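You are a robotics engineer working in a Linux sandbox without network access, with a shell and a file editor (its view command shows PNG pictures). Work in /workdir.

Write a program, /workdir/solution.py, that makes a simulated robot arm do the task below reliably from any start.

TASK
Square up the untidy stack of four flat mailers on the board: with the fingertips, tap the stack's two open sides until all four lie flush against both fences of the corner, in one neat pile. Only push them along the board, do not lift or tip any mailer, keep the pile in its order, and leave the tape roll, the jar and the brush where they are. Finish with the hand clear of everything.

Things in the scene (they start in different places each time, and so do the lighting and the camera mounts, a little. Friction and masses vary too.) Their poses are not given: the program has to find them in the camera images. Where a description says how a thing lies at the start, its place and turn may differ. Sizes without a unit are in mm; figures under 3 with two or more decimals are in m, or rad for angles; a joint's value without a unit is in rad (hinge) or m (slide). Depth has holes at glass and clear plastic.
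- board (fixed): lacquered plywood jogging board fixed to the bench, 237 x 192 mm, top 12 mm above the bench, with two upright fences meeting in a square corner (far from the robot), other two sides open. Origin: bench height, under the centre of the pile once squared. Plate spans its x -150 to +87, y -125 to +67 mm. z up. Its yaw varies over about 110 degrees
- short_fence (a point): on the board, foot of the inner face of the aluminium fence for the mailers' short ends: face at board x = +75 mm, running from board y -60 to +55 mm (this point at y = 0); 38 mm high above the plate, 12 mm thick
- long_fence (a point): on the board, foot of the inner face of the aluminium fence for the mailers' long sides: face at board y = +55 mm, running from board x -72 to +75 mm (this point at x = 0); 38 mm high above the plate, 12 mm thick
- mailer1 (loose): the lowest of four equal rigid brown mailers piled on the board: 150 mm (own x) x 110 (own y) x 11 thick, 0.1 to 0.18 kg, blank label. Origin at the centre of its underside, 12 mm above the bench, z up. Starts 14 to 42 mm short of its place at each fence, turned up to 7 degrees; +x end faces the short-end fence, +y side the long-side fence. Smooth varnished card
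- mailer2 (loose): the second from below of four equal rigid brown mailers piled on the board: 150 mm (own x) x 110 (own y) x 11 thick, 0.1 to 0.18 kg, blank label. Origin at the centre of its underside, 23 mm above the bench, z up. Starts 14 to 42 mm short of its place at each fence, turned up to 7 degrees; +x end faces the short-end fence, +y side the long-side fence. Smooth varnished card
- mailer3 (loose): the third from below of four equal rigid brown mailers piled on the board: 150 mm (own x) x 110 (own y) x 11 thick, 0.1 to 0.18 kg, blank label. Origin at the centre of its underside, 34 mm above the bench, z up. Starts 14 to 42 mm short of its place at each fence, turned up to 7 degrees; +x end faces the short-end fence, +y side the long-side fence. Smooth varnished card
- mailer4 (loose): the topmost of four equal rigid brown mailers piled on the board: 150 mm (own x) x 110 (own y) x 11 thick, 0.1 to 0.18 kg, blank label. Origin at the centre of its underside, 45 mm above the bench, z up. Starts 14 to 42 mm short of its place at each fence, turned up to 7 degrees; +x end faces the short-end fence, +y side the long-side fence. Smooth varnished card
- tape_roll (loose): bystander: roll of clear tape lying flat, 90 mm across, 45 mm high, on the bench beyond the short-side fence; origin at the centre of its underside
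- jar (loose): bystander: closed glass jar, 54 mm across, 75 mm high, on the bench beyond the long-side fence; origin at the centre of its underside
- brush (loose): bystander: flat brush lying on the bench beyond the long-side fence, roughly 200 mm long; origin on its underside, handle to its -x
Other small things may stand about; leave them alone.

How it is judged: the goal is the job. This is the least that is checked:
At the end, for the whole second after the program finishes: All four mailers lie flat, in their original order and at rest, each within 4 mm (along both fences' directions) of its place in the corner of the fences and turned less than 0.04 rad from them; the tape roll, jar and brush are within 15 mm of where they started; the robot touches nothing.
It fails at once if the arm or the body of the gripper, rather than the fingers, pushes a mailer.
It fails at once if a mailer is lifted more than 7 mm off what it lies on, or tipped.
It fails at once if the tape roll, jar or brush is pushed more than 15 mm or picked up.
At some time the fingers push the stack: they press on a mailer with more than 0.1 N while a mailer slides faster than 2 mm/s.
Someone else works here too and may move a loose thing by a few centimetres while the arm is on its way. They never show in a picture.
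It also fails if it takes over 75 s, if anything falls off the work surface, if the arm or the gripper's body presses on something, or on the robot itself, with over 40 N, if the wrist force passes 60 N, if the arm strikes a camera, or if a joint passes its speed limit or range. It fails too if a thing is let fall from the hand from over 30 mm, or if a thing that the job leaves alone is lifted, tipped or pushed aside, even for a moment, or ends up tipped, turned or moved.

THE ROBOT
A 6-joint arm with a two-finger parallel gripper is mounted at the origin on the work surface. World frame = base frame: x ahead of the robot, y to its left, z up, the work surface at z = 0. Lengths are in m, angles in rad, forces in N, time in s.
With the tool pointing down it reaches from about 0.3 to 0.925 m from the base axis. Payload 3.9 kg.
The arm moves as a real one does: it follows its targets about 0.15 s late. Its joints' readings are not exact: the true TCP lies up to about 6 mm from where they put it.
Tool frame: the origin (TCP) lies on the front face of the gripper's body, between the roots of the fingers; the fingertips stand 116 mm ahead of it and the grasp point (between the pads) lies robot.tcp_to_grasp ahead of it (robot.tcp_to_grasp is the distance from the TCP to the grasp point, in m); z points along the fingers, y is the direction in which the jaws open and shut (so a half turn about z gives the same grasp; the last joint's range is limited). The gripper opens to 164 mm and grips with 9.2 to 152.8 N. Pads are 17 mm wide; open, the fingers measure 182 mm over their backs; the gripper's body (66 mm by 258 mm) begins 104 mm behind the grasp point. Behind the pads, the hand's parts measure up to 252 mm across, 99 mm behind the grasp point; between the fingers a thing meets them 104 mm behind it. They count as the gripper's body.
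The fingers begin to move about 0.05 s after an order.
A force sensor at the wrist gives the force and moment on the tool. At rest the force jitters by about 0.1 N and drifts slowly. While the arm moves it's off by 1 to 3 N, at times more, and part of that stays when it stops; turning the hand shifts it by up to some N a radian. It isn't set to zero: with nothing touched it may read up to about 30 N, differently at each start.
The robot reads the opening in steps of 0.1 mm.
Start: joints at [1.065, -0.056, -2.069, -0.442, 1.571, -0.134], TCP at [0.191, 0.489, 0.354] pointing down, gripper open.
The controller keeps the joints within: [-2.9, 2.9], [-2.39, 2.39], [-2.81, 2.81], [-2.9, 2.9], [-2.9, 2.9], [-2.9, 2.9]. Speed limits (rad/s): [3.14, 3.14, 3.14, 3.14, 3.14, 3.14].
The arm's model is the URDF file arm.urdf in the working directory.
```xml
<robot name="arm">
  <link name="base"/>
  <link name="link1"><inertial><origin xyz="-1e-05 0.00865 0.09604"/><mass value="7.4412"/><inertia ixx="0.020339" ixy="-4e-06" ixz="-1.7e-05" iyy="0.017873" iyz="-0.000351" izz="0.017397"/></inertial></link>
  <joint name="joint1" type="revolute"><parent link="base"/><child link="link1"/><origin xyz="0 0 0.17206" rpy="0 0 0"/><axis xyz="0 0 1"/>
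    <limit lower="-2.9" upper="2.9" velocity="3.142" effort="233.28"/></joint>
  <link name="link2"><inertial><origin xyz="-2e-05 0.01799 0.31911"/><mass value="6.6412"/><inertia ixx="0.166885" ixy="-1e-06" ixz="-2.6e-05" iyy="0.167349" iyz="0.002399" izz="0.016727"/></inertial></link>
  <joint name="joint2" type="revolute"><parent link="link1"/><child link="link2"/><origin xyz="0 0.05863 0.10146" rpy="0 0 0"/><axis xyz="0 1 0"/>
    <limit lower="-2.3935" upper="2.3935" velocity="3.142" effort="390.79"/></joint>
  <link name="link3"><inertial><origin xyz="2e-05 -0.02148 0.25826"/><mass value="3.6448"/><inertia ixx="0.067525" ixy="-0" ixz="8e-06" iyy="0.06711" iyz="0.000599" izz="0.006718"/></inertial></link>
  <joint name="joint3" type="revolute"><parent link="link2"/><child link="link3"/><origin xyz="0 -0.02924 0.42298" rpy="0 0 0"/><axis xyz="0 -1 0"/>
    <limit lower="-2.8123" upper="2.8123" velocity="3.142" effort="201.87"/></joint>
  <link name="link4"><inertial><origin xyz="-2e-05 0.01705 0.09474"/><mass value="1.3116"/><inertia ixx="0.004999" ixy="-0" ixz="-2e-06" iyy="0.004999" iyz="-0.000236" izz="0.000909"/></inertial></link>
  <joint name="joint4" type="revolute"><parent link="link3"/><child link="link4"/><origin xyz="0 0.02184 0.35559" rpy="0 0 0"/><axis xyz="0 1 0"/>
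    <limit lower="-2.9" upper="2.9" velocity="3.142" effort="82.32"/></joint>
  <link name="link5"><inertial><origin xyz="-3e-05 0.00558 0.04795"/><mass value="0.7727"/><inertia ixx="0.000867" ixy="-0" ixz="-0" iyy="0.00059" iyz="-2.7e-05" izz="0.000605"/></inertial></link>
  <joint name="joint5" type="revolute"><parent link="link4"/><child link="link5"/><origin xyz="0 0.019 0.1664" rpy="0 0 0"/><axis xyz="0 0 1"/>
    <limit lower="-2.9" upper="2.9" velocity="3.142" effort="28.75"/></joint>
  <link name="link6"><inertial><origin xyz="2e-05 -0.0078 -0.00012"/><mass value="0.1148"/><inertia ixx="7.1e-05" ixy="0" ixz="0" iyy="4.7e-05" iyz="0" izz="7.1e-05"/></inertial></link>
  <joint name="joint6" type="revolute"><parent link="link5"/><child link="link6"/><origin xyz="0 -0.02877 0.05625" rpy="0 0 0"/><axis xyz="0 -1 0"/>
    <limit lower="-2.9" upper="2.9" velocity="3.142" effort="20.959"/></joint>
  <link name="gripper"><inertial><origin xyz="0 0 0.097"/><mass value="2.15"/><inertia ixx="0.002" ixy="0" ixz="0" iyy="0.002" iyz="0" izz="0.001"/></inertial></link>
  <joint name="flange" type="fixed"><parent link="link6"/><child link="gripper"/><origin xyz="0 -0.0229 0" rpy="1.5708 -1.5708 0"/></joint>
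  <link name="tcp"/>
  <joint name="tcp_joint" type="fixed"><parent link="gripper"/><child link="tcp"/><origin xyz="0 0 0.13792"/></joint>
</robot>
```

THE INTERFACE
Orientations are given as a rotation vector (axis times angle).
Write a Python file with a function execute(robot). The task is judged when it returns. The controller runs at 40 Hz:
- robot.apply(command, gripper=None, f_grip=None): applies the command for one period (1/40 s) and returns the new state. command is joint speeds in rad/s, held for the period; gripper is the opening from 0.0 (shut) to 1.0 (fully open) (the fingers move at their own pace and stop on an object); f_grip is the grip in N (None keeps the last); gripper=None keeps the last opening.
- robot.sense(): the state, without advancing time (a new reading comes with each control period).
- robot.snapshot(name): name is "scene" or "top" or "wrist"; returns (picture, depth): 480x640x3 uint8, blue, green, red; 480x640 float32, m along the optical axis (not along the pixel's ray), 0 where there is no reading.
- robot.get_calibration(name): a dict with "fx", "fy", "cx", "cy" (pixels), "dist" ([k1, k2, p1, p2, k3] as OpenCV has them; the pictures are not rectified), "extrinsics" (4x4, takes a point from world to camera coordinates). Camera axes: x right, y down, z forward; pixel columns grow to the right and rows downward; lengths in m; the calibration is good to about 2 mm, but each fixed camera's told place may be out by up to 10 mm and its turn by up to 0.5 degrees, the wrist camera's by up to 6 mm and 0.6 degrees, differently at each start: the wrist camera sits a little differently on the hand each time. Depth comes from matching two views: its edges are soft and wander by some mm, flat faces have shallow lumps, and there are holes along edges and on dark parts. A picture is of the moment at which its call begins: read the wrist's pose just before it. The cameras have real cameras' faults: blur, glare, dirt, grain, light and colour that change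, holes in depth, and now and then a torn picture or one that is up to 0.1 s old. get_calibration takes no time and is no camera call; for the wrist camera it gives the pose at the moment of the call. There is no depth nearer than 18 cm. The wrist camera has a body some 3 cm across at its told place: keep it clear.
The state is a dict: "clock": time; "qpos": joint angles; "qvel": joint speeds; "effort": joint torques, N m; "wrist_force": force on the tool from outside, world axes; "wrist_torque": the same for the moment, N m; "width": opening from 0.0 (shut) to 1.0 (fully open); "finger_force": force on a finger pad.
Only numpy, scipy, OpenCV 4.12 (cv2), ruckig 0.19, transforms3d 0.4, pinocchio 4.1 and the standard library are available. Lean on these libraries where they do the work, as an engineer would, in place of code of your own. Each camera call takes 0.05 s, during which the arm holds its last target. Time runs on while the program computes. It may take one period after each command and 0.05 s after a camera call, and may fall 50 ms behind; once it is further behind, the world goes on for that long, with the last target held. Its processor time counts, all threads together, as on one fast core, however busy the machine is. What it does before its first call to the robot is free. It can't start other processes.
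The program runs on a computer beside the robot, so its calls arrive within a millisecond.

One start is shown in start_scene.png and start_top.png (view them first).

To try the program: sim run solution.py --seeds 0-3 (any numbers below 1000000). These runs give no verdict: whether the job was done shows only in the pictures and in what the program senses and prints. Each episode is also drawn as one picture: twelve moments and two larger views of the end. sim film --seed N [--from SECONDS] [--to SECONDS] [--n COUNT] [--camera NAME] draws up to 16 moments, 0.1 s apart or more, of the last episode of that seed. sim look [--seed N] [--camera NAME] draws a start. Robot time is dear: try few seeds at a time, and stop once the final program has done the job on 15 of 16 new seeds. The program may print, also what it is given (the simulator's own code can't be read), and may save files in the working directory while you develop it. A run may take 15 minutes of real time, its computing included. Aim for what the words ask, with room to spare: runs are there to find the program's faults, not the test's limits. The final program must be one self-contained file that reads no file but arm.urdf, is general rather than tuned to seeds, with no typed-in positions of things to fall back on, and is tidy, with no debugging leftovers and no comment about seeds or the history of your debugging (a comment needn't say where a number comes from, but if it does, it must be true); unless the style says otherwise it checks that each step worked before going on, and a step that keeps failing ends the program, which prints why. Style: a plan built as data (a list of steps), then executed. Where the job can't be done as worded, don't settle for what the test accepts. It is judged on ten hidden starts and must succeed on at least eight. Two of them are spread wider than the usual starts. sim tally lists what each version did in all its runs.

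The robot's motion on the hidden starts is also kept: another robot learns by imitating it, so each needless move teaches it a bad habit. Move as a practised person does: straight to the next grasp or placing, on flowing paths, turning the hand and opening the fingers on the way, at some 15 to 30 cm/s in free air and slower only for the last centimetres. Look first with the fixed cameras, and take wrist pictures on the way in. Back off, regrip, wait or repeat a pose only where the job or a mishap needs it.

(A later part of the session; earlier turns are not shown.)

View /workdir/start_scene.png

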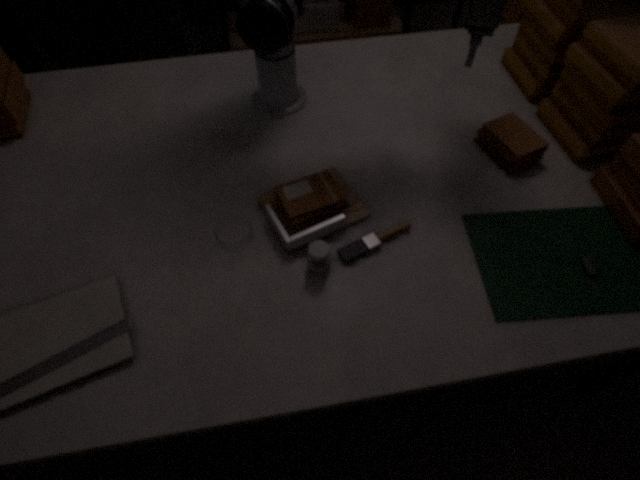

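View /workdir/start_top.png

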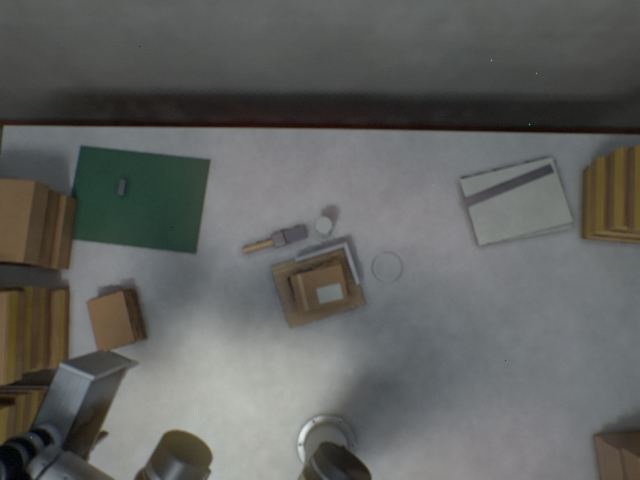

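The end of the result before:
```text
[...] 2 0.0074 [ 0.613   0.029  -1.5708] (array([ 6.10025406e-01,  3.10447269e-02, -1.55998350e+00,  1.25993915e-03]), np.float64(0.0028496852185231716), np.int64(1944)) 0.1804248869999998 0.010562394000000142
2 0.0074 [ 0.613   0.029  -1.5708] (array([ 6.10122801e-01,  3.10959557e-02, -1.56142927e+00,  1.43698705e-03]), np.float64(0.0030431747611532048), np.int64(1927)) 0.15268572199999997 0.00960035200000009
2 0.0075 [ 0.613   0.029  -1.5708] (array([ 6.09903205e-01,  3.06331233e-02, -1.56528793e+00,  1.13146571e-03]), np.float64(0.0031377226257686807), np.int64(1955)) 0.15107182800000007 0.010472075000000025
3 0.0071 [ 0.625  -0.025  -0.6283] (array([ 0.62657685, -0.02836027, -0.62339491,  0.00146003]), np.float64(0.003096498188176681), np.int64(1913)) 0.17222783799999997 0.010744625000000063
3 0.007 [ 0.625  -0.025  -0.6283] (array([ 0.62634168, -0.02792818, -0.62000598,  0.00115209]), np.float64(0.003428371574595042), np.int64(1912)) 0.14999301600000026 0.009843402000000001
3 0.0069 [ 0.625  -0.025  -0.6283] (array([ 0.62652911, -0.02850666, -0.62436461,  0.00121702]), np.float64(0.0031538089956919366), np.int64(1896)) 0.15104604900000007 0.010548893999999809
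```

```bash
cd /workdir; cat > dev/rec.py <<'E'

import pickle as _pk
class _Rec:
    def __init__(s,r): s.r=r; s.tcp_to_grasp=r.tcp_to_grasp; s.log=[]; s.pics=[]
    def sense(s): return s.r.sense()
    def get_calibration(s,n): return s.r.get_calibration(n)
    def apply(s,c,*a,**k):
        st=s.r.apply(c,*a,**k); s.log.append(dict(st,cmd=np.array(c))); return st
    def snapshot(s,n):
        c=s.r.get_calibration(n); st=s.r.sense(); o=s.r.snapshot(n); s.pics.append((n,c,st,o)); return o
_exec=execute
def execute(robot):
    r=_Rec(robot); tag='%06d'%(abs(robot.get_calibration('top')['extrinsics'][0,0])*1e9%1e6)
    try: _exec(r)
    finally:
        _pk.dump((r.log,r.pics),open(f'rec_{tag}.pkl','wb')); print('rec',tag)
E
cat > dev/exp.py <<'E'
def execute(robot):
    a=Arm(robot); e,p,P,h=search(Camera(robot,'top',1).cloud()); b=refine(P,h,p,(.004,.002))[0][:3]
    w=Camera(robot,'wrist',3); w.cloud()
    def at(x,y,z,t): return [*(b[:2]+rot(b[2])@[x,y]),z,b[2]+t]
    a.opening=.08/.164
    a.move(at(-.025,-.085,.13,np.pi/2),.25); a.hold(.4)
    print('top',b)
    for _ in range(2):
        P=w.cloud(); xy=(P[:,:2]-b[:2])@rot(b[2]); d=inset(xy,PLATE); pl=fit_plane(P[(d<-.02)&(d>-.1)&(P[:,2]<.02)],(.006,.003))
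        k=P[:,2]<.08; o=refine(P[k],above(P[k],pl),b,(.005,.002,.001)); print(o,'bench',pl@[*b[:2],1],pl); b=o[0][:3]
    def guarded(goal,v,thr):
        a.hold(.3); f0=a.state['wrist_force'].copy()
        r=a.move(goal,v,lambda:np.linalg.norm(a.state['wrist_force']-f0)>thr)
        t=a.tips(); print('stop',r,a.state['clock'],(t[:2]-b[:2])@rot(b[2]),t[2],'z over seen plate',t[2]-pl@[*t[:2],1]-.012,a.state['wrist_force']-f0)
        a.hold(.4); u=a.tips(); print('   then',u-t,a.state['wrist_force']-f0); return t
    a.move(at(-.025,-.122,.09,np.pi/2),.2); a.move(at(-.025,-.122,.024,np.pi/2),.1)
    z=guarded(at(-.025,-.122,.0,np.pi/2),.008,2.5)[2]+.004
    a.move(at(-.025,-.122,z,np.pi/2),.1); a.hold(.3); w.cloud()
    guarded(at(-.025,-.05,z,np.pi/2),.02,8); w.cloud()
    a.move(at(-.025,-.08,z,np.pi/2),.1); a.move(at(-.025,-.085,.13,np.pi/2),.2); a.hold(.3); w.cloud()
    a.move(at(-.143,0,.09,0),.2); a.move(at(-.143,0,.024,0),.1)
    z=guarded(at(-.143,0,.0,0),.008,2.5)[2]+.004
    a.move(at(-.143,0,z,0),.1)
    guarded(at(-.07,0,z,0),.02,8); w.cloud()
    a.move(at(-.1,0,z,0),.1); a.move(at(-.1,0,.08,0),.2);a.hold(.3); w.cloud(); a.move(at(-.08,0,.15,0),.2); a.hold(.3); w.cloud(); w.cloud()
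E
cat dev/core.py dev/exp.py dev/rec.py > dev/run.py; sim run dev/run.py --seeds 0-2
```

```text
seed 0: ran (27.24 s, 0.22 s of it while the program computed)
  peaks (forces smoothed over 0.04 s; joint_speed as a share of its limit): {'wrist_N': 40.08, 'joint_speed': 0.54}
  printed:
    top [ 0.62433197 -0.1088588  -1.71295261]
    (array([ 0.60710382, -0.11022683, -1.71623639,  0.00315165]), np.float64(0.0012238824969628616), np.int64(1188)) bench -0.004829873899486652 [-0.00965782  0.01269108  0.00258135]
    (array([ 0.60729696, -0.10986008, -1.71733267,  0.00304487]), np.float64(0.0012907953628963284), np.int64(1168)) bench -0.004679693884286528 [-0.00974078  0.01267444  0.00263103]
    stop True 7.5417 [-0.0248938  -0.12129208] 0.008930467336497494 z over seen plate -6.261709749230682e-05 [-5.83371026  1.12666773 10.8551579 ]
       then [ 2.08229150e-04 -3.27733062e-05 -2.02808575e-04  1.68169893e-03] [-20.79996089   2.525668    34.2811371 ]
    stop True 11.7917 [-0.0245586  -0.06763359] 0.013224343134557157 z over seen plate 0.004851360646144606 [-7.74339208 -1.58894993  3.28571461]
       then [ 0.00202266 -0.00011882 -0.00027425  0.00077437] [-16.60841857   1.21226204  12.21270469]
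    stop True 18.9667 [-0.14312574  0.00061619] 0.008753988984315189 z over seen plate -0.00015303944655228885 [-2.76495195  0.08394286  7.01656602]
       then [ 1.71716207e-04 -1.35977069e-05 -4.07994966e-05  2.15018549e-05] [-17.82274221  -0.15010314  27.69783994]
    stop True 22.8167 [-9.10175151e-02  4.35770243e-05] 0.012886939058570093 z over seen plate 0.004552585378046602 [-0.71895408  8.06681083 -1.30391178]
       then [ 4.69274434e-05 -8.33252739e-04  8.12856763e-05  1.28729719e-03] [ 1.25991269 11.84906289 -2.24000594]
    rec 181600
seed 1: ran (27.17 s, 0.22 s of it while the program computed)
  peaks (forces smoothed over 0.04 s; joint_speed as a share of its limit): {'wrist_N': 49.69, 'joint_speed': 0.52}
  printed:
    top [0.59293298 0.13278556 0.08048822]
    (array([0.5921396 , 0.1113088 , 0.09255294, 0.00345553]), np.float64(0.0011030083858467696), np.int64(1232)) bench -0.004527501836959404 [-0.00999516 -0.00257045  0.00174028]
    (array([0.59258572, 0.1113719 , 0.0932747 , 0.00371514]), np.float64(0.0011319878709855613), np.int64(1122)) bench -0.004458626203897481 [-0.0099128  -0.00245769  0.0016847 ]
    stop True 7.0917 [-0.02437294 -0.12214623] 0.008917410943383122 z over seen plate 0.0009483632719720601 [-1.26290999  0.24887363  4.77899621]
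       then [ 2.62868426e-04 -3.37812122e-05 -1.42621969e-04 -1.75614713e-05] [-15.33497117   2.67246969  26.98560736]
    stop True 11.6917 [-0.02439687 -0.06153038] 0.013452842830915732 z over seen plate 0.005575915893665878 [ 0.64243278 -8.34166592 -0.59067312]
       then [-1.63013544e-04  2.07466427e-04  3.92253155e-05 -2.39355954e-03] [  0.40207444 -14.18217316  -0.34845895]
    stop True 18.8667 [-1.42299211e-01 -3.86750915e-05] 0.009095992000790892 z over seen plate 0.00012211132347107398 [-7.16409398 -2.17269657 13.41387283]
       then [ 1.39766753e-04  3.30736222e-05 -1.35219860e-04  1.04615162e-03] [-24.96418469  -6.29069269  42.41154207]
    stop True 22.7417 [-8.92687504e-02 -8.20584587e-05] 0.013442766469180703 z over seen plate 0.00500435402455229 [-6.45245887 -3.64488277  3.59593145]
       then [ 2.58093919e-03  1.55920482e-04 -5.75561456e-05 -4.55185771e-04] [-6.20592977 -2.39206279  3.51634576]
    rec 915483
seed 2: ran (27.19 s, 0.22 s of it while the program computed)
  peaks (forces smoothed over 0.04 s; joint_speed as a share of its limit): {'wrist_N': 40.76, 'joint_speed': 0.54}
  printed:
    top [ 0.61002541  0.03104473 -1.5599835 ]
    (array([ 0.58963243,  0.02447176, -1.58053568,  0.00274585]), np.float64(0.0012437700277037741), np.int64(1247)) bench -0.004949568359079946 [-0.00936499 -0.00200656  0.00082561]
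    (array([ 0.58967954,  0.02489642, -1.57928475,  0.00223299]), np.float64(0.0011200861774884646), np.int64(1261)) bench -0.004739851368656737 [-0.00920705 -0.00199707  0.0007378 ]
    stop True 7.0417 [-0.02494178 -0.12133662] 0.009040797830086184 z over seen plate 0.0007186331558072176 [-1.82650648 -0.36070021  4.34463425]
       then [ 1.72596429e-04  9.65375679e-06 -2.21684098e-04  1.06943275e-04] [-21.63768592  -1.41288125  34.83429538]
    stop True 11.5417 [-0.02498819 -0.06313789] 0.01332051845903709 z over seen plate 0.00553328313511189 [-8.49221014 -1.31431626  4.68053554]
       then [ 2.43310942e-03 -3.43765733e-04 -9.45605365e-05 -3.31270405e-04] [-10.52733375  -2.36434208   6.68168281]
    stop True 18.7417 [-0.1431864   0.00062843] 0.008796625990372078 z over seen plate 0.0018406673695005801 [-6.7074884  -1.10334109 12.34544015]
       then [ 1.64729595e-04  1.91099304e-05 -2.47694792e-05  1.64398585e-04] [-18.98139612  -4.22176129  30.47005889]
    stop True 22.7417 [-0.08798875  0.00055492] 0.013346172006179227 z over seen plate 0.00627499449906619 [-1.26849483  8.28642366  0.63616764]
       then [-2.39775361e-04 -5.53639461e-04  4.24015241e-05  1.41826271e-03] [-1.49870383 12.96834813  0.50140402]
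    rec 882412
seed 0 drawn, picture: /workdir/pics/film_7_0.png
seed 1 drawn, picture: /workdir/pics/film_7_1.png
seed 2 drawn, picture: /workdir/pics/film_7_2.png
3 run
```

```bash
cd /workdir; mv rec_* dev/; cat > dev/v2.py <<'E'
import sys; from v import *
rows=[]
for t in sys.argv[2:]:
    log,pics=pickle.load(open(f'dev/rec_{t}.pkl','rb')); r1=[];r2=[]
    for i in eval(sys.argv[1]):
        n,c,st,(im,dep)=pics[i]; P=cloud(dep,c)
        h=cv2.applyColorMap(np.clip((P[...,2]+.01)/.07*255,0,255).astype('u1'),cv2.COLORMAP_TURBO); h[dep==0]=0
        r1.append(im[:310,140:600]); r2.append(h[:310,140:600])
    rows+=[np.hstack(r1),np.hstack(r2)]
cv2.imwrite('pics/a.png',np.vstack(rows))
E
python dev/v2.py 2,5,6,9 181600 915483 882412
```

View /workdir/pics/a.png

View /workdir/pics/film_7_0.png

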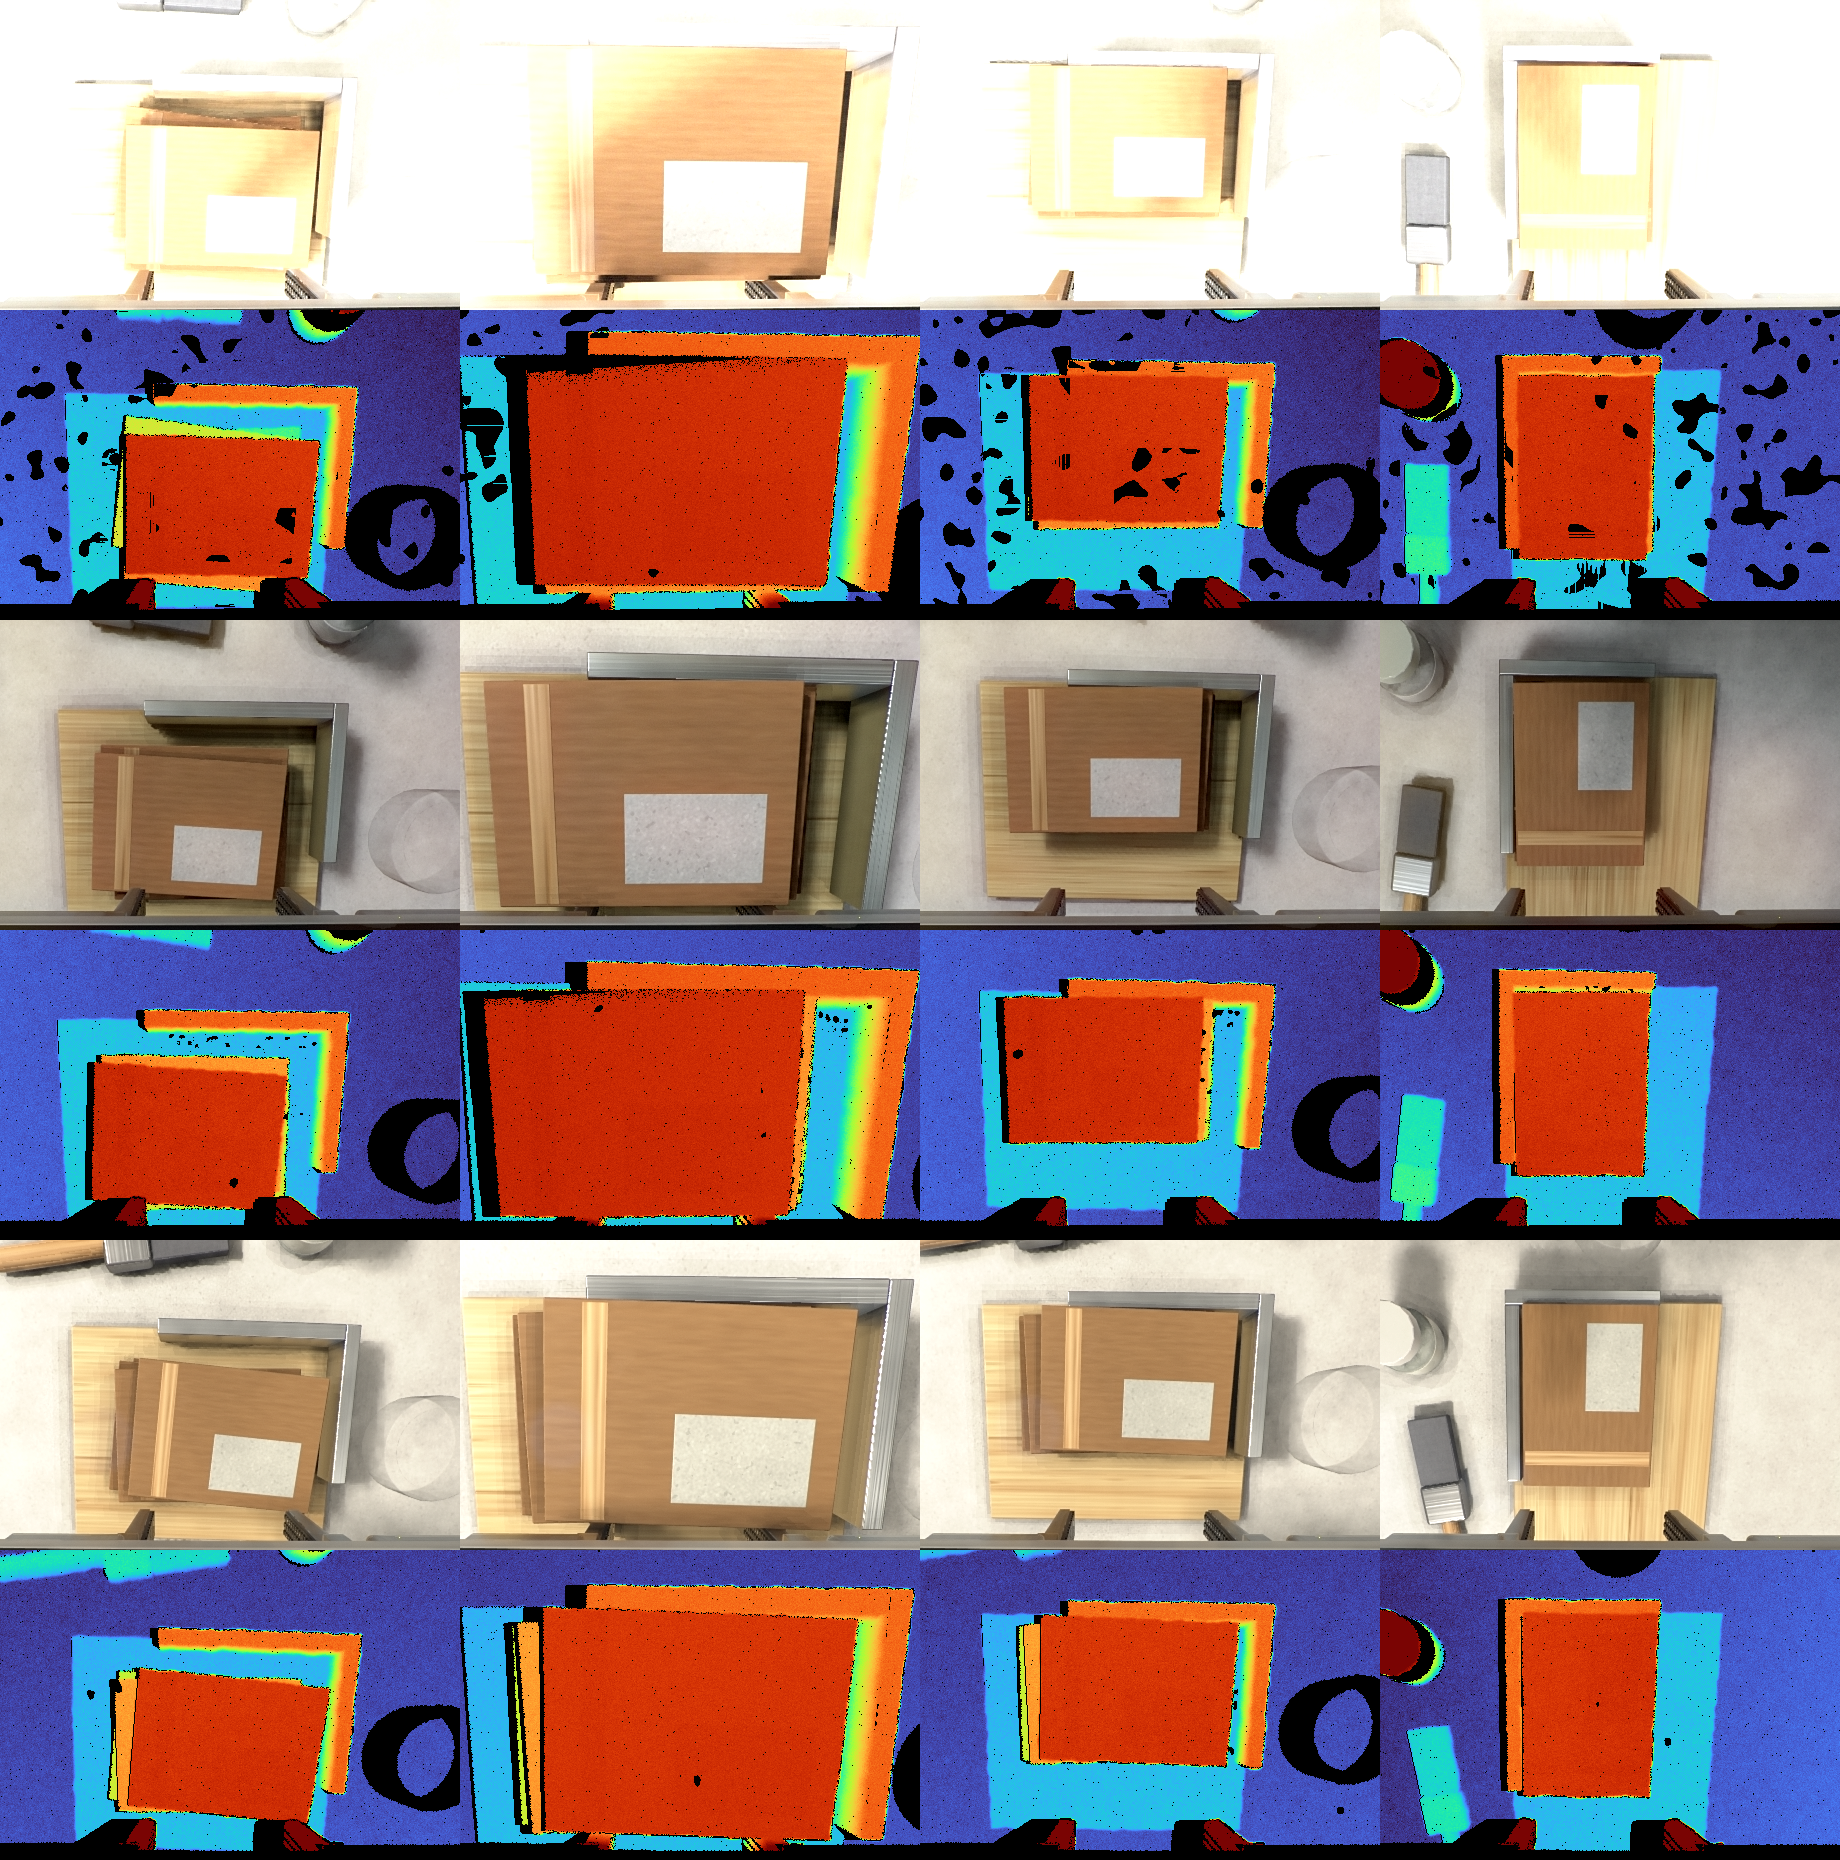

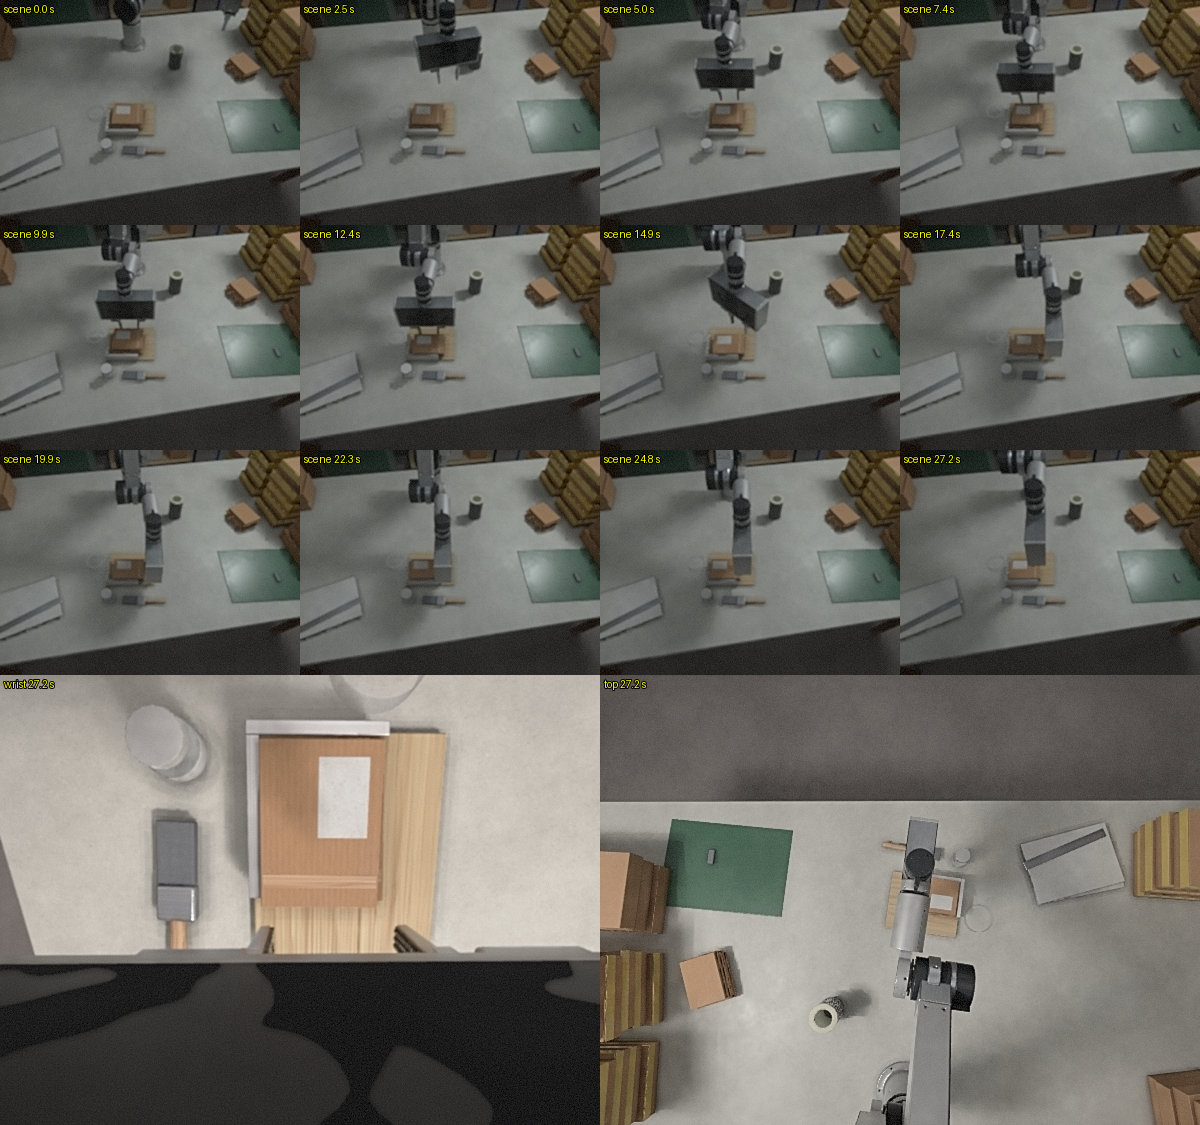

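```bash
cd /workdir; python -c "import matplotlib" ; cat > dev/f.py <<'E'
import sys,pickle; from core import *
np.set_printoptions(precision=1,suppress=True,linewidth=200,floatmode='fixed')
m=pin.buildModelFromUrdf('arm.urdf'); D=m.createData()
def fk(q): pin.framesForwardKinematics(m,D,q); return D.oMf[m.getFrameId('tcp')].copy()
if __name__=='__main__':
  log,pics=pickle.load(open(f'dev/rec_{sys.argv[1]}.pkl','rb')); a,b,n=float(sys.argv[2]),float(sys.argv[3]),int(sys.argv[4])
  q=pics[0][2]['qpos'].copy(); T0=None
  for i,s in enumerate(log):
    q=q+s['cmd']*DT
    if a<=s['clock']<=b:
        T=fk(s['qpos']); tip=np.array([0,0,.116])
        if T0 is None: T0=fk(q); s0=s
        R=T0.rotation
        if i%n==0: print('%.2f'%s['clock'],(T0.actInv(fk(q).act(tip))-tip)*1e3,(T0.actInv(T.act(tip))-tip)*1e3,'rot',pin.log3(R.T@T.rotation)*1e3,'F',R.T@(s['wrist_force']-s0['wrist_force']),'M',R.T@(s['wrist_torque']-s0['wrist_torque'])*100,'%.1f'%(s['width']*164))
E
python dev/f.py 181600 8.9 12.8 3; echo; python dev/f.py 915483 19.8 23.6 3
```

```text
8.97 [ 0.1 -0.0 -0.0] [ 0.6  0.1 -0.4] rot [-0.1  1.3 -0.0] F [-0.1  0.0 -0.1] M [-0.6 -1.6 -2.4] 80.0
9.04 [ 1.4 -0.0 -0.0] [ 0.7  0.1 -0.5] rot [-0.1  1.4  0.0] F [-0.3 -0.1 -0.1] M [ 0.8 -3.0 -1.3] 80.0
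9.12 [ 2.9 -0.0 -0.0] [ 1.4  0.2 -0.7] rot [-0.2  1.8  0.2] F [-0.4  0.3  0.0] M [-0.7 -3.0  0.5] 80.0
9.19 [ 4.4 -0.0 -0.0] [ 2.8  0.4 -1.1] rot [-0.3  2.7  0.5] F [ 0.1  0.4 -0.2] M [ 0.0  1.5 -0.8] 80.0
9.27 [ 5.9 -0.0 -0.0] [ 4.2  0.5 -1.1] rot [-0.3  2.6  0.7] F [ 0.4 -0.0 -0.2] M [-0.4  0.9 -0.4] 80.0
9.34 [ 7.4 -0.0 -0.0] [ 5.6  0.4 -0.9] rot [-0.3  2.3  0.6] F [ 0.2 -0.3 -0.0] M [ 0.8 -1.5  0.3] 80.0
9.42 [ 8.9 -0.0 -0.0] [ 7.0  0.4 -0.8] rot [-0.2  2.0  0.5] F [ 0.0 -0.0 -0.2] M [ 0.9 -1.5 -0.9] 80.0
9.49 [10.5 -0.0 -0.0] [ 8.4  0.3 -0.7] rot [-0.2  1.8  0.4] F [-0.3  0.0 -0.1] M [ 0.3  0.1 -1.4] 80.0
9.57 [12.0 -0.0 -0.0] [ 9.9  0.2 -0.6] rot [-0.2  1.6  0.2] F [ 0.2  0.1 -0.2] M [ 1.6  1.5 -0.3] 80.0
9.64 [13.5 -0.0 -0.0] [11.4  0.1 -0.5] rot [-0.2  1.5  0.1] F [ 0.7  0.4 -0.2] M [ 0.6 -0.4 -2.2] 80.0
9.72 [15.0 -0.0 -0.0] [12.9  0.1 -0.5] rot [-0.1  1.5  0.1] F [-0.3  0.2  0.2] M [-0.0 -0.2 -2.3] 80.0
9.79 [16.5 -0.0 -0.0] [14.4  0.1 -0.5] rot [-0.1  1.4  0.0] F [-0.3 -0.2 -0.1] M [-1.8 -1.1 -0.7] 80.0
9.87 [18.0 -0.0 -0.0] [15.9  0.1 -0.5] rot [-0.1  1.4  0.0] F [-0.2  0.0  0.1] M [ 1.1 -0.4  0.6] 80.0
9.94 [19.6 -0.0 -0.0] [17.4  0.1 -0.5] rot [-0.1  1.4 -0.0] F [-0.1 -0.4  0.2] M [-1.4 -0.9  0.4] 80.0
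10.02 [21.1 -0.0 -0.0] [18.8  0.2 -0.4] rot [-0.4  1.0  0.3] F [-2.4  0.4 -0.8] M [-23.4 -49.6   9.1] 80.0
10.09 [22.6 -0.0 -0.0] [20.2  0.3 -0.4] rot [-0.7  1.0  0.3] F [-1.7  0.7 -1.2] M [-24.3 -45.4  10.3] 80.0
10.17 [24.1 -0.0 -0.0] [21.8  0.3 -0.4] rot [-0.7  1.0  0.2] F [-2.0  0.2 -0.7] M [-19.5 -40.9   8.9] 80.0
10.24 [25.6 -0.0 -0.0] [23.3  0.3 -0.4] rot [-0.7  1.1  0.1] F [-2.0  0.4 -0.8] M [-20.1 -36.8   7.1] 80.0
10.32 [27.1 -0.0 -0.0] [24.9  0.3 -0.4] rot [-0.7  1.1  0.1] F [-1.4  1.0 -0.2] M [-17.8 -35.6   4.8] 80.0
10.39 [28.7 -0.0 -0.0] [26.4  0.3 -0.4] rot [-0.7  1.1  0.0] F [-1.2  0.4  0.3] M [-15.8 -32.2   6.3] 80.0
10.47 [30.2 -0.0 -0.0] [27.9  0.2 -0.4] rot [-0.7  1.1 -0.0] F [-0.8  0.0  0.1] M [-12.9 -29.2   6.6] 80.0
10.54 [31.7 -0.0 -0.0] [29.5  0.2 -0.4] rot [-0.7  1.2 -0.0] F [-0.6  0.5  0.2] M [-10.3 -26.3   4.0] 80.0
10.62 [33.2 -0.0 -0.0] [31.0  0.2 -0.4] rot [-0.6  1.2 -0.0] F [-0.7  0.7  0.4] M [ -9.5 -27.1   3.8] 80.0
10.69 [34.7 -0.0 -0.0] [32.5  0.1 -0.4] rot [-0.4  1.2 -0.1] F [-0.5  0.5  0.1] M [ -8.1 -22.7   5.7] 80.0
10.77 [36.2 -0.0 -0.0] [34.1  0.1 -0.4] rot [-0.3  1.2 -0.1] F [-1.2  0.6  0.3] M [ -6.2 -22.8   2.6] 80.0
10.84 [37.7 -0.0 -0.0] [35.6  0.0 -0.4] rot [-0.1  1.2 -0.2] F [-1.3  0.3  0.7] M [ -1.3 -34.5   0.0] 80.0
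10.92 [39.3 -0.0 -0.0] [37.1  0.0 -0.4] rot [-0.1  1.2 -0.2] F [-0.7  0.1  0.6] M [ -0.6 -31.4  -0.3] 80.0
10.99 [40.8 -0.0 -0.0] [38.6  0.0 -0.4] rot [-0.1  1.2 -0.1] F [-2.0  0.1  0.6] M [ -2.7 -43.7  -0.9] 80.0
11.07 [42.3 -0.0 -0.0] [40.1  0.0 -0.4] rot [-0.1  1.2 -0.1] F [-1.3 -0.2  0.6] M [  0.0 -40.7  -0.1] 80.0
11.14 [43.8 -0.0 -0.0] [41.6  0.0 -0.4] rot [-0.1  1.2 -0.1] F [-2.1  0.2  0.4] M [ -1.0 -40.7  -0.3] 80.0
11.22 [45.3 -0.0 -0.0] [43.1  0.0 -0.4] rot [-0.1  1.2 -0.1] F [-2.0 -0.4  1.5] M [ -1.3 -41.2  -1.4] 80.0
11.29 [46.8 -0.0 -0.0] [44.6  0.0 -0.4] rot [-0.1  1.2 -0.1] F [-1.7  0.2  1.0] M [ -2.6 -38.5   0.0] 80.0
11.37 [48.4 -0.0 -0.0] [46.1  0.0 -0.4] rot [-0.1  1.1  0.0] F [-2.4 -0.0  0.3] M [  2.5 -55.7   0.6] 80.0
11.44 [49.9 -0.0 -0.0] [47.6  0.0 -0.4] rot [-0.0  1.1 -0.0] F [-1.9  0.2  1.3] M [  1.9 -50.2   0.8] 80.0
11.52 [51.4 -0.0 -0.0] [49.2  0.0 -0.4] rot [-0.0  1.1 -0.0] F [-1.9 -0.1  1.3] M [  1.5 -47.6   0.9] 80.0
11.59 [52.9 -0.0 -0.0] [50.7  0.0 -0.4] rot [-0.1  1.1  0.0] F [-2.9  0.2  0.4] M [-15.0 -73.5   4.1] 80.0
11.67 [54.4 -0.0 -0.0] [52.0  0.1 -0.3] rot [-0.1  0.8  0.3] F [-5.6  2.0 -2.4] M [ -39.0 -140.7    8.0] 80.0
11.74 [55.9 -0.0 -0.0] [53.4  0.3 -0.3] rot [-0.5  0.6  0.5] F [-6.6  2.8 -3.2] M [ -53.2 -175.3   10.9] 80.0
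11.82 [57.0 -0.0 -0.0] [54.8  0.5 -0.3] rot [-1.0  0.4  0.6] F [-9.1  3.1 -4.9] M [ -65.3 -230.4   11.3] 80.0
11.89 [57.0 -0.0 -0.0] [55.6  0.5 -0.1] rot [-1.1 -0.6  0.2] F [-20.3   2.4 -16.6] M [ -33.9 -536.7  -16.9] 80.0
11.97 [57.0 -0.0 -0.0] [56.3  0.3 -0.1] rot [-0.8 -0.5 -0.1] F [-12.2   0.2  -7.5] M [  10.9 -322.0  -15.4] 80.1
12.04 [57.0 -0.0 -0.0] [56.4  0.3 -0.0] rot [-0.8 -0.7 -0.2] F [-15.8   1.2 -11.5] M [  -1.5 -409.9  -21.3] 80.1
12.12 [57.0 -0.0 -0.0] [56.4  0.3 -0.0] rot [-0.8 -0.8 -0.2] F [-16.3   1.2 -12.0] M [  -4.9 -426.5  -21.6] 80.1
12.19 [57.0 -0.0 -0.0] [56.4  0.3 -0.0] rot [-0.8 -0.8 -0.2] F [-16.6   1.2 -12.2] M [  -4.1 -433.7  -22.5] 80.1
12.32 [56.5 -0.0 -0.0] [56.4  0.3 -0.0] rot [-0.8 -0.8 -0.2] F [-16.6   1.3 -12.2] M [  -4.6 -434.9  -20.8] 80.1
12.39 [53.7 -0.0 -0.0] [56.4  0.3 -0.0] rot [-0.8 -0.8 -0.2] F [-16.5   1.2 -12.4] M [  -4.2 -433.7  -22.3] 80.1
12.47 [48.7 -0.0 -0.0] [56.1  0.2 -0.1] rot [-0.7  0.1 -0.2] F [-0.1 -0.3  0.4] M [-7.0 -9.9 -1.8] 80.0
12.54 [44.1 -0.0 -0.0] [53.8 -0.3 -0.6] rot [-0.2  2.1 -0.1] F [ 0.9 -0.8 -0.6] M [ 1.7 10.1 -1.4] 80.0
12.62 [42.2 -0.0 -0.0] [49.3 -0.5 -0.4] rot [-0.2  1.7 -0.3] F [-0.6 -0.4 -0.6] M [ 0.5 -5.2 -1.2] 80.0
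12.69 [42.0 -0.0 -0.0] [45.5 -0.5 -0.3] rot [-0.1  1.2 -0.5] F [-1.0  0.2  0.1] M [ 1.4 -8.8 -1.0] 80.0
12.77 [42.0 -0.0 -0.4] [43.8 -0.4 -0.4] rot [-0.1  1.2 -0.4] F [-0.5 -0.0 -0.2] M [ 2.5 -3.8 -0.6] 80.0

19.87 [-0.0  0.0  0.0] [ 0.3  0.0 -0.1] rot [-0.0  0.8 -0.1] F [ 0.1 -0.1  0.1] M [4.4 1.5 1.4] 80.0
19.94 [ 0.1  0.0 -0.0] [ 0.4  0.0 -0.2] rot [-0.0  0.9 -0.1] F [-0.1 -0.1  0.2] M [ 1.1 -0.5  1.5] 80.0
20.02 [ 1.4  0.0 -0.0] [ 0.5  0.0 -0.3] rot [-0.1  1.0 -0.1] F [-0.3 -0.1  0.2] M [ 3.1 -2.7  1.3] 80.0
20.09 [ 2.9  0.0 -0.0] [ 1.2  0.0 -0.5] rot [-0.1  1.5  0.0] F [-0.4 -0.3  0.4] M [ 1.9 -1.5  1.0] 80.0
20.17 [ 4.4  0.0 -0.0] [ 2.7  0.1 -0.9] rot [-0.1  2.4  0.1] F [-0.1 -0.3 -0.3] M [ 1.0  0.8 -0.6] 80.0
20.24 [ 5.9  0.0 -0.0] [ 4.1  0.1 -1.0] rot [-0.1  2.6  0.1] F [-0.1 -0.3 -0.0] M [-0.3 -0.0  0.8] 80.0
20.32 [ 7.4  0.0 -0.0] [ 5.5  0.1 -0.9] rot [-0.1  2.3  0.1] F [-0.1 -0.1  0.2] M [ 1.3 -0.7  0.6] 80.0
20.39 [ 8.9  0.0 -0.0] [ 7.0  0.1 -0.7] rot [-0.1  2.1  0.1] F [ 0.1  0.1 -0.2] M [-0.1 -0.4  0.2] 80.0
20.47 [10.4  0.0 -0.0] [ 8.4  0.0 -0.6] rot [-0.1  1.8  0.0] F [0.1 0.1 0.4] M [2.8 2.1 0.4] 80.0
20.54 [11.9  0.0 -0.0] [ 9.9  0.0 -0.6] rot [-0.1  1.7  0.0] F [ 0.2 -0.3 -0.4] M [ 1.5  0.5 -0.8] 80.0
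20.62 [13.4  0.0 -0.0] [11.3  0.0 -0.5] rot [-0.1  1.6  0.0] F [-0.5  0.3  0.2] M [ 0.6  0.7 -0.5] 80.0
20.69 [14.9  0.0 -0.0] [12.8  0.0 -0.5] rot [-0.1  1.5  0.0] F [-0.2  0.1 -0.2] M [1.8 0.7 0.6] 80.0
20.77 [16.4  0.0 -0.0] [14.3  0.0 -0.5] rot [-0.1  1.4  0.0] F [-0.1  0.0 -0.0] M [-0.6  1.4 -0.2] 80.0
20.84 [17.9  0.0 -0.0] [15.8  0.0 -0.4] rot [-0.1  1.4  0.0] F [ 0.0  0.1 -0.2] M [ 0.3  3.0 -1.3] 80.0
20.92 [19.4  0.0 -0.0] [17.3  0.0 -0.4] rot [-0.1  1.4  0.0] F [-0.5  0.3  0.3] M [1.6 1.4 1.9] 80.0
20.99 [20.9  0.0 -0.0] [18.8  0.0 -0.4] rot [-0.1  1.4  0.0] F [-0.8  0.0 -0.1] M [ -7.1 -25.6   7.3] 80.0
21.07 [22.4  0.0 -0.0] [20.2  0.0 -0.4] rot [-0.1  1.1  0.2] F [-1.7  0.4 -1.5] M [-16.1 -33.8   7.1] 80.0
21.14 [23.9  0.0 -0.0] [21.7  0.0 -0.4] rot [-0.1  1.2  0.1] F [-1.4  0.3 -0.4] M [-13.5 -29.5   6.1] 80.0
21.22 [25.5  0.0 -0.0] [23.2  0.1 -0.4] rot [-0.1  1.2  0.0] F [-1.4  0.3 -0.5] M [-12.3 -27.3   7.6] 80.0
21.29 [27.0  0.0 -0.0] [24.8  0.0 -0.4] rot [-0.1  1.2  0.1] F [-0.8  0.1 -0.3] M [ -9.5 -25.1   5.6] 80.0
21.37 [28.5  0.0 -0.0] [26.2  0.0 -0.4] rot [-0.1  1.1  0.1] F [-2.5  1.3 -1.1] M [-31.8 -67.5  13.9] 80.0
21.44 [30.0  0.0 -0.0] [27.7  0.1 -0.3] rot [-0.1  1.0  0.2] F [-2.3  1.0 -1.1] M [-25.7 -55.0  10.5] 80.0
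21.52 [31.5  0.0 -0.0] [29.2  0.1 -0.3] rot [-0.1  1.0  0.2] F [-2.6  0.9 -0.7] M [-32.0 -56.3  11.4] 80.0
21.59 [33.0  0.0 -0.0] [30.7  0.1 -0.3] rot [-0.1  1.0  0.2] F [-2.4  1.4 -0.7] M [-41.1 -58.7  12.4] 80.0
21.67 [34.5  0.0 -0.0] [32.2  0.1 -0.3] rot [-0.1  1.0  0.2] F [-2.4  1.6 -0.7] M [-45.9 -59.9  12.7] 80.0
21.74 [36.0  0.0 -0.0] [33.7  0.1 -0.3] rot [-0.1  1.0  0.2] F [-2.7  2.2 -0.4] M [-54.1 -61.5  13.6] 80.0
21.82 [37.5  0.0 -0.0] [35.2  0.1 -0.3] rot [-0.1  1.0  0.2] F [-2.1  2.0 -0.4] M [-54.3 -59.5  13.0] 80.0
21.89 [39.0  0.0 -0.0] [36.8  0.1 -0.4] rot [-0.1  1.1  0.2] F [-2.7  2.3  0.3] M [-51.8 -58.6  11.8] 80.0
21.97 [40.5  0.0 -0.0] [38.3  0.1 -0.4] rot [-0.1  1.1  0.1] F [-2.4  1.8  0.7] M [-45.4 -54.9  11.0] 80.0
22.04 [42.0  0.0 -0.0] [39.8  0.1 -0.4] rot [-0.1  1.1  0.0] F [-1.8  1.9  0.7] M [-45.0 -53.6  11.5] 80.0
22.12 [43.5  0.0 -0.0] [41.4  0.0 -0.4] rot [-0.1  1.2  0.0] F [-1.8  1.2  0.9] M [-40.6 -55.2  13.1] 80.0
22.19 [45.0  0.0 -0.0] [42.9  0.0 -0.4] rot [-0.1  1.2 -0.0] F [-1.8  1.3  0.8] M [-40.5 -53.7  12.0] 80.0
22.27 [46.5  0.0 -0.0] [44.4  0.0 -0.4] rot [-0.1  1.3 -0.0] F [-1.3  1.5  0.7] M [-38.4 -52.1  12.1] 80.0
22.34 [48.1  0.0 -0.0] [45.9  0.0 -0.4] rot [-0.1  1.3 -0.0] F [-2.1  1.5  0.5] M [-37.9 -52.3  11.0] 80.0
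22.42 [49.6  0.0 -0.0] [47.4  0.0 -0.4] rot [-0.1  1.3 -0.0] F [-2.0  1.7  0.8] M [-39.4 -52.5  11.0] 80.0
22.49 [51.1  0.0 -0.0] [48.9  0.0 -0.4] rot [-0.1  1.3 -0.0] F [-2.1  1.8  0.2] M [-37.6 -51.6  11.9] 80.0
22.57 [52.6  0.0 -0.0] [50.4  0.0 -0.5] rot [-0.1  1.3  0.0] F [-1.8  1.3  0.7] M [-38.7 -50.3   9.8] 80.0
22.64 [54.1  0.0 -0.0] [52.0  0.0 -0.5] rot [-0.1  1.4  0.0] F [-2.4  2.2  0.2] M [-39.2 -52.4  11.4] 80.0
22.72 [55.6  0.0 -0.0] [53.4  0.1 -0.4] rot [-0.2  1.2  0.2] F [-5.3  2.2 -1.6] M [ -57.3 -136.9   26.5] 80.0
22.79 [56.1  0.0 -0.0] [54.5  0.1 -0.3] rot [-0.4  0.6  0.8] F [-9.1  1.8 -6.0] M [ -79.1 -239.0   47.0] 80.0
22.87 [56.1  0.0 -0.0] [55.4  0.2 -0.2] rot [-0.5  0.3  1.1] F [-9.6  1.8 -6.9] M [ -80.6 -253.8   48.7] 80.0
22.94 [56.1  0.0 -0.0] [55.9  0.2 -0.2] rot [-0.5  0.4  1.0] F [-8.1  1.5 -5.2] M [ -73.5 -215.0   41.4] 80.0
23.02 [56.1  0.0 -0.0] [56.2  0.2 -0.3] rot [-0.5  0.5  1.0] F [-6.9  1.6 -3.7] M [ -69.2 -181.9   35.1] 80.0
23.09 [56.1  0.0 -0.0] [56.3  0.2 -0.3] rot [-0.5  0.6  1.0] F [-6.5  1.6 -2.9] M [ -65.6 -165.2   30.7] 80.0
23.22 [56.1  0.0 -0.0] [56.3  0.2 -0.3] rot [-0.5  0.6  1.0] F [-6.5  1.8 -3.3] M [ -66.9 -170.6   33.0] 80.0
23.29 [55.1  0.0 -0.0] [56.3  0.2 -0.3] rot [-0.5  0.6  1.0] F [-6.5  1.7 -3.4] M [ -64.7 -172.6   33.9] 80.0
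23.37 [51.5  0.0 -0.0] [56.3  0.2 -0.3] rot [-0.5  0.6  1.0] F [-4.5  1.9 -3.6] M [ -66.1 -122.5   23.6] 80.0
23.44 [46.8  0.0 -0.0] [55.3 -0.1 -0.5] rot [0.2 1.9 0.8] F [ 1.0 -0.2 -0.0] M [ 2.3 11.0  1.6] 80.0
23.52 [43.6  0.0 -0.0] [51.7 -0.2 -0.5] rot [0.4 2.0 0.3] F [0.6 0.2 0.4] M [1.4 2.8 2.5] 80.0
23.59 [43.0  0.0 -0.0] [47.6 -0.4 -0.3] rot [ 0.4  1.4 -0.1] F [-0.9 -0.0 -0.5] M [ 1.0 -5.9  0.3] 80.0
Traceback (most recent call last):
  File "<string>", line 1, in <module>
    import matplotlib
ModuleNotFoundError: No module named 'matplotlib'
```

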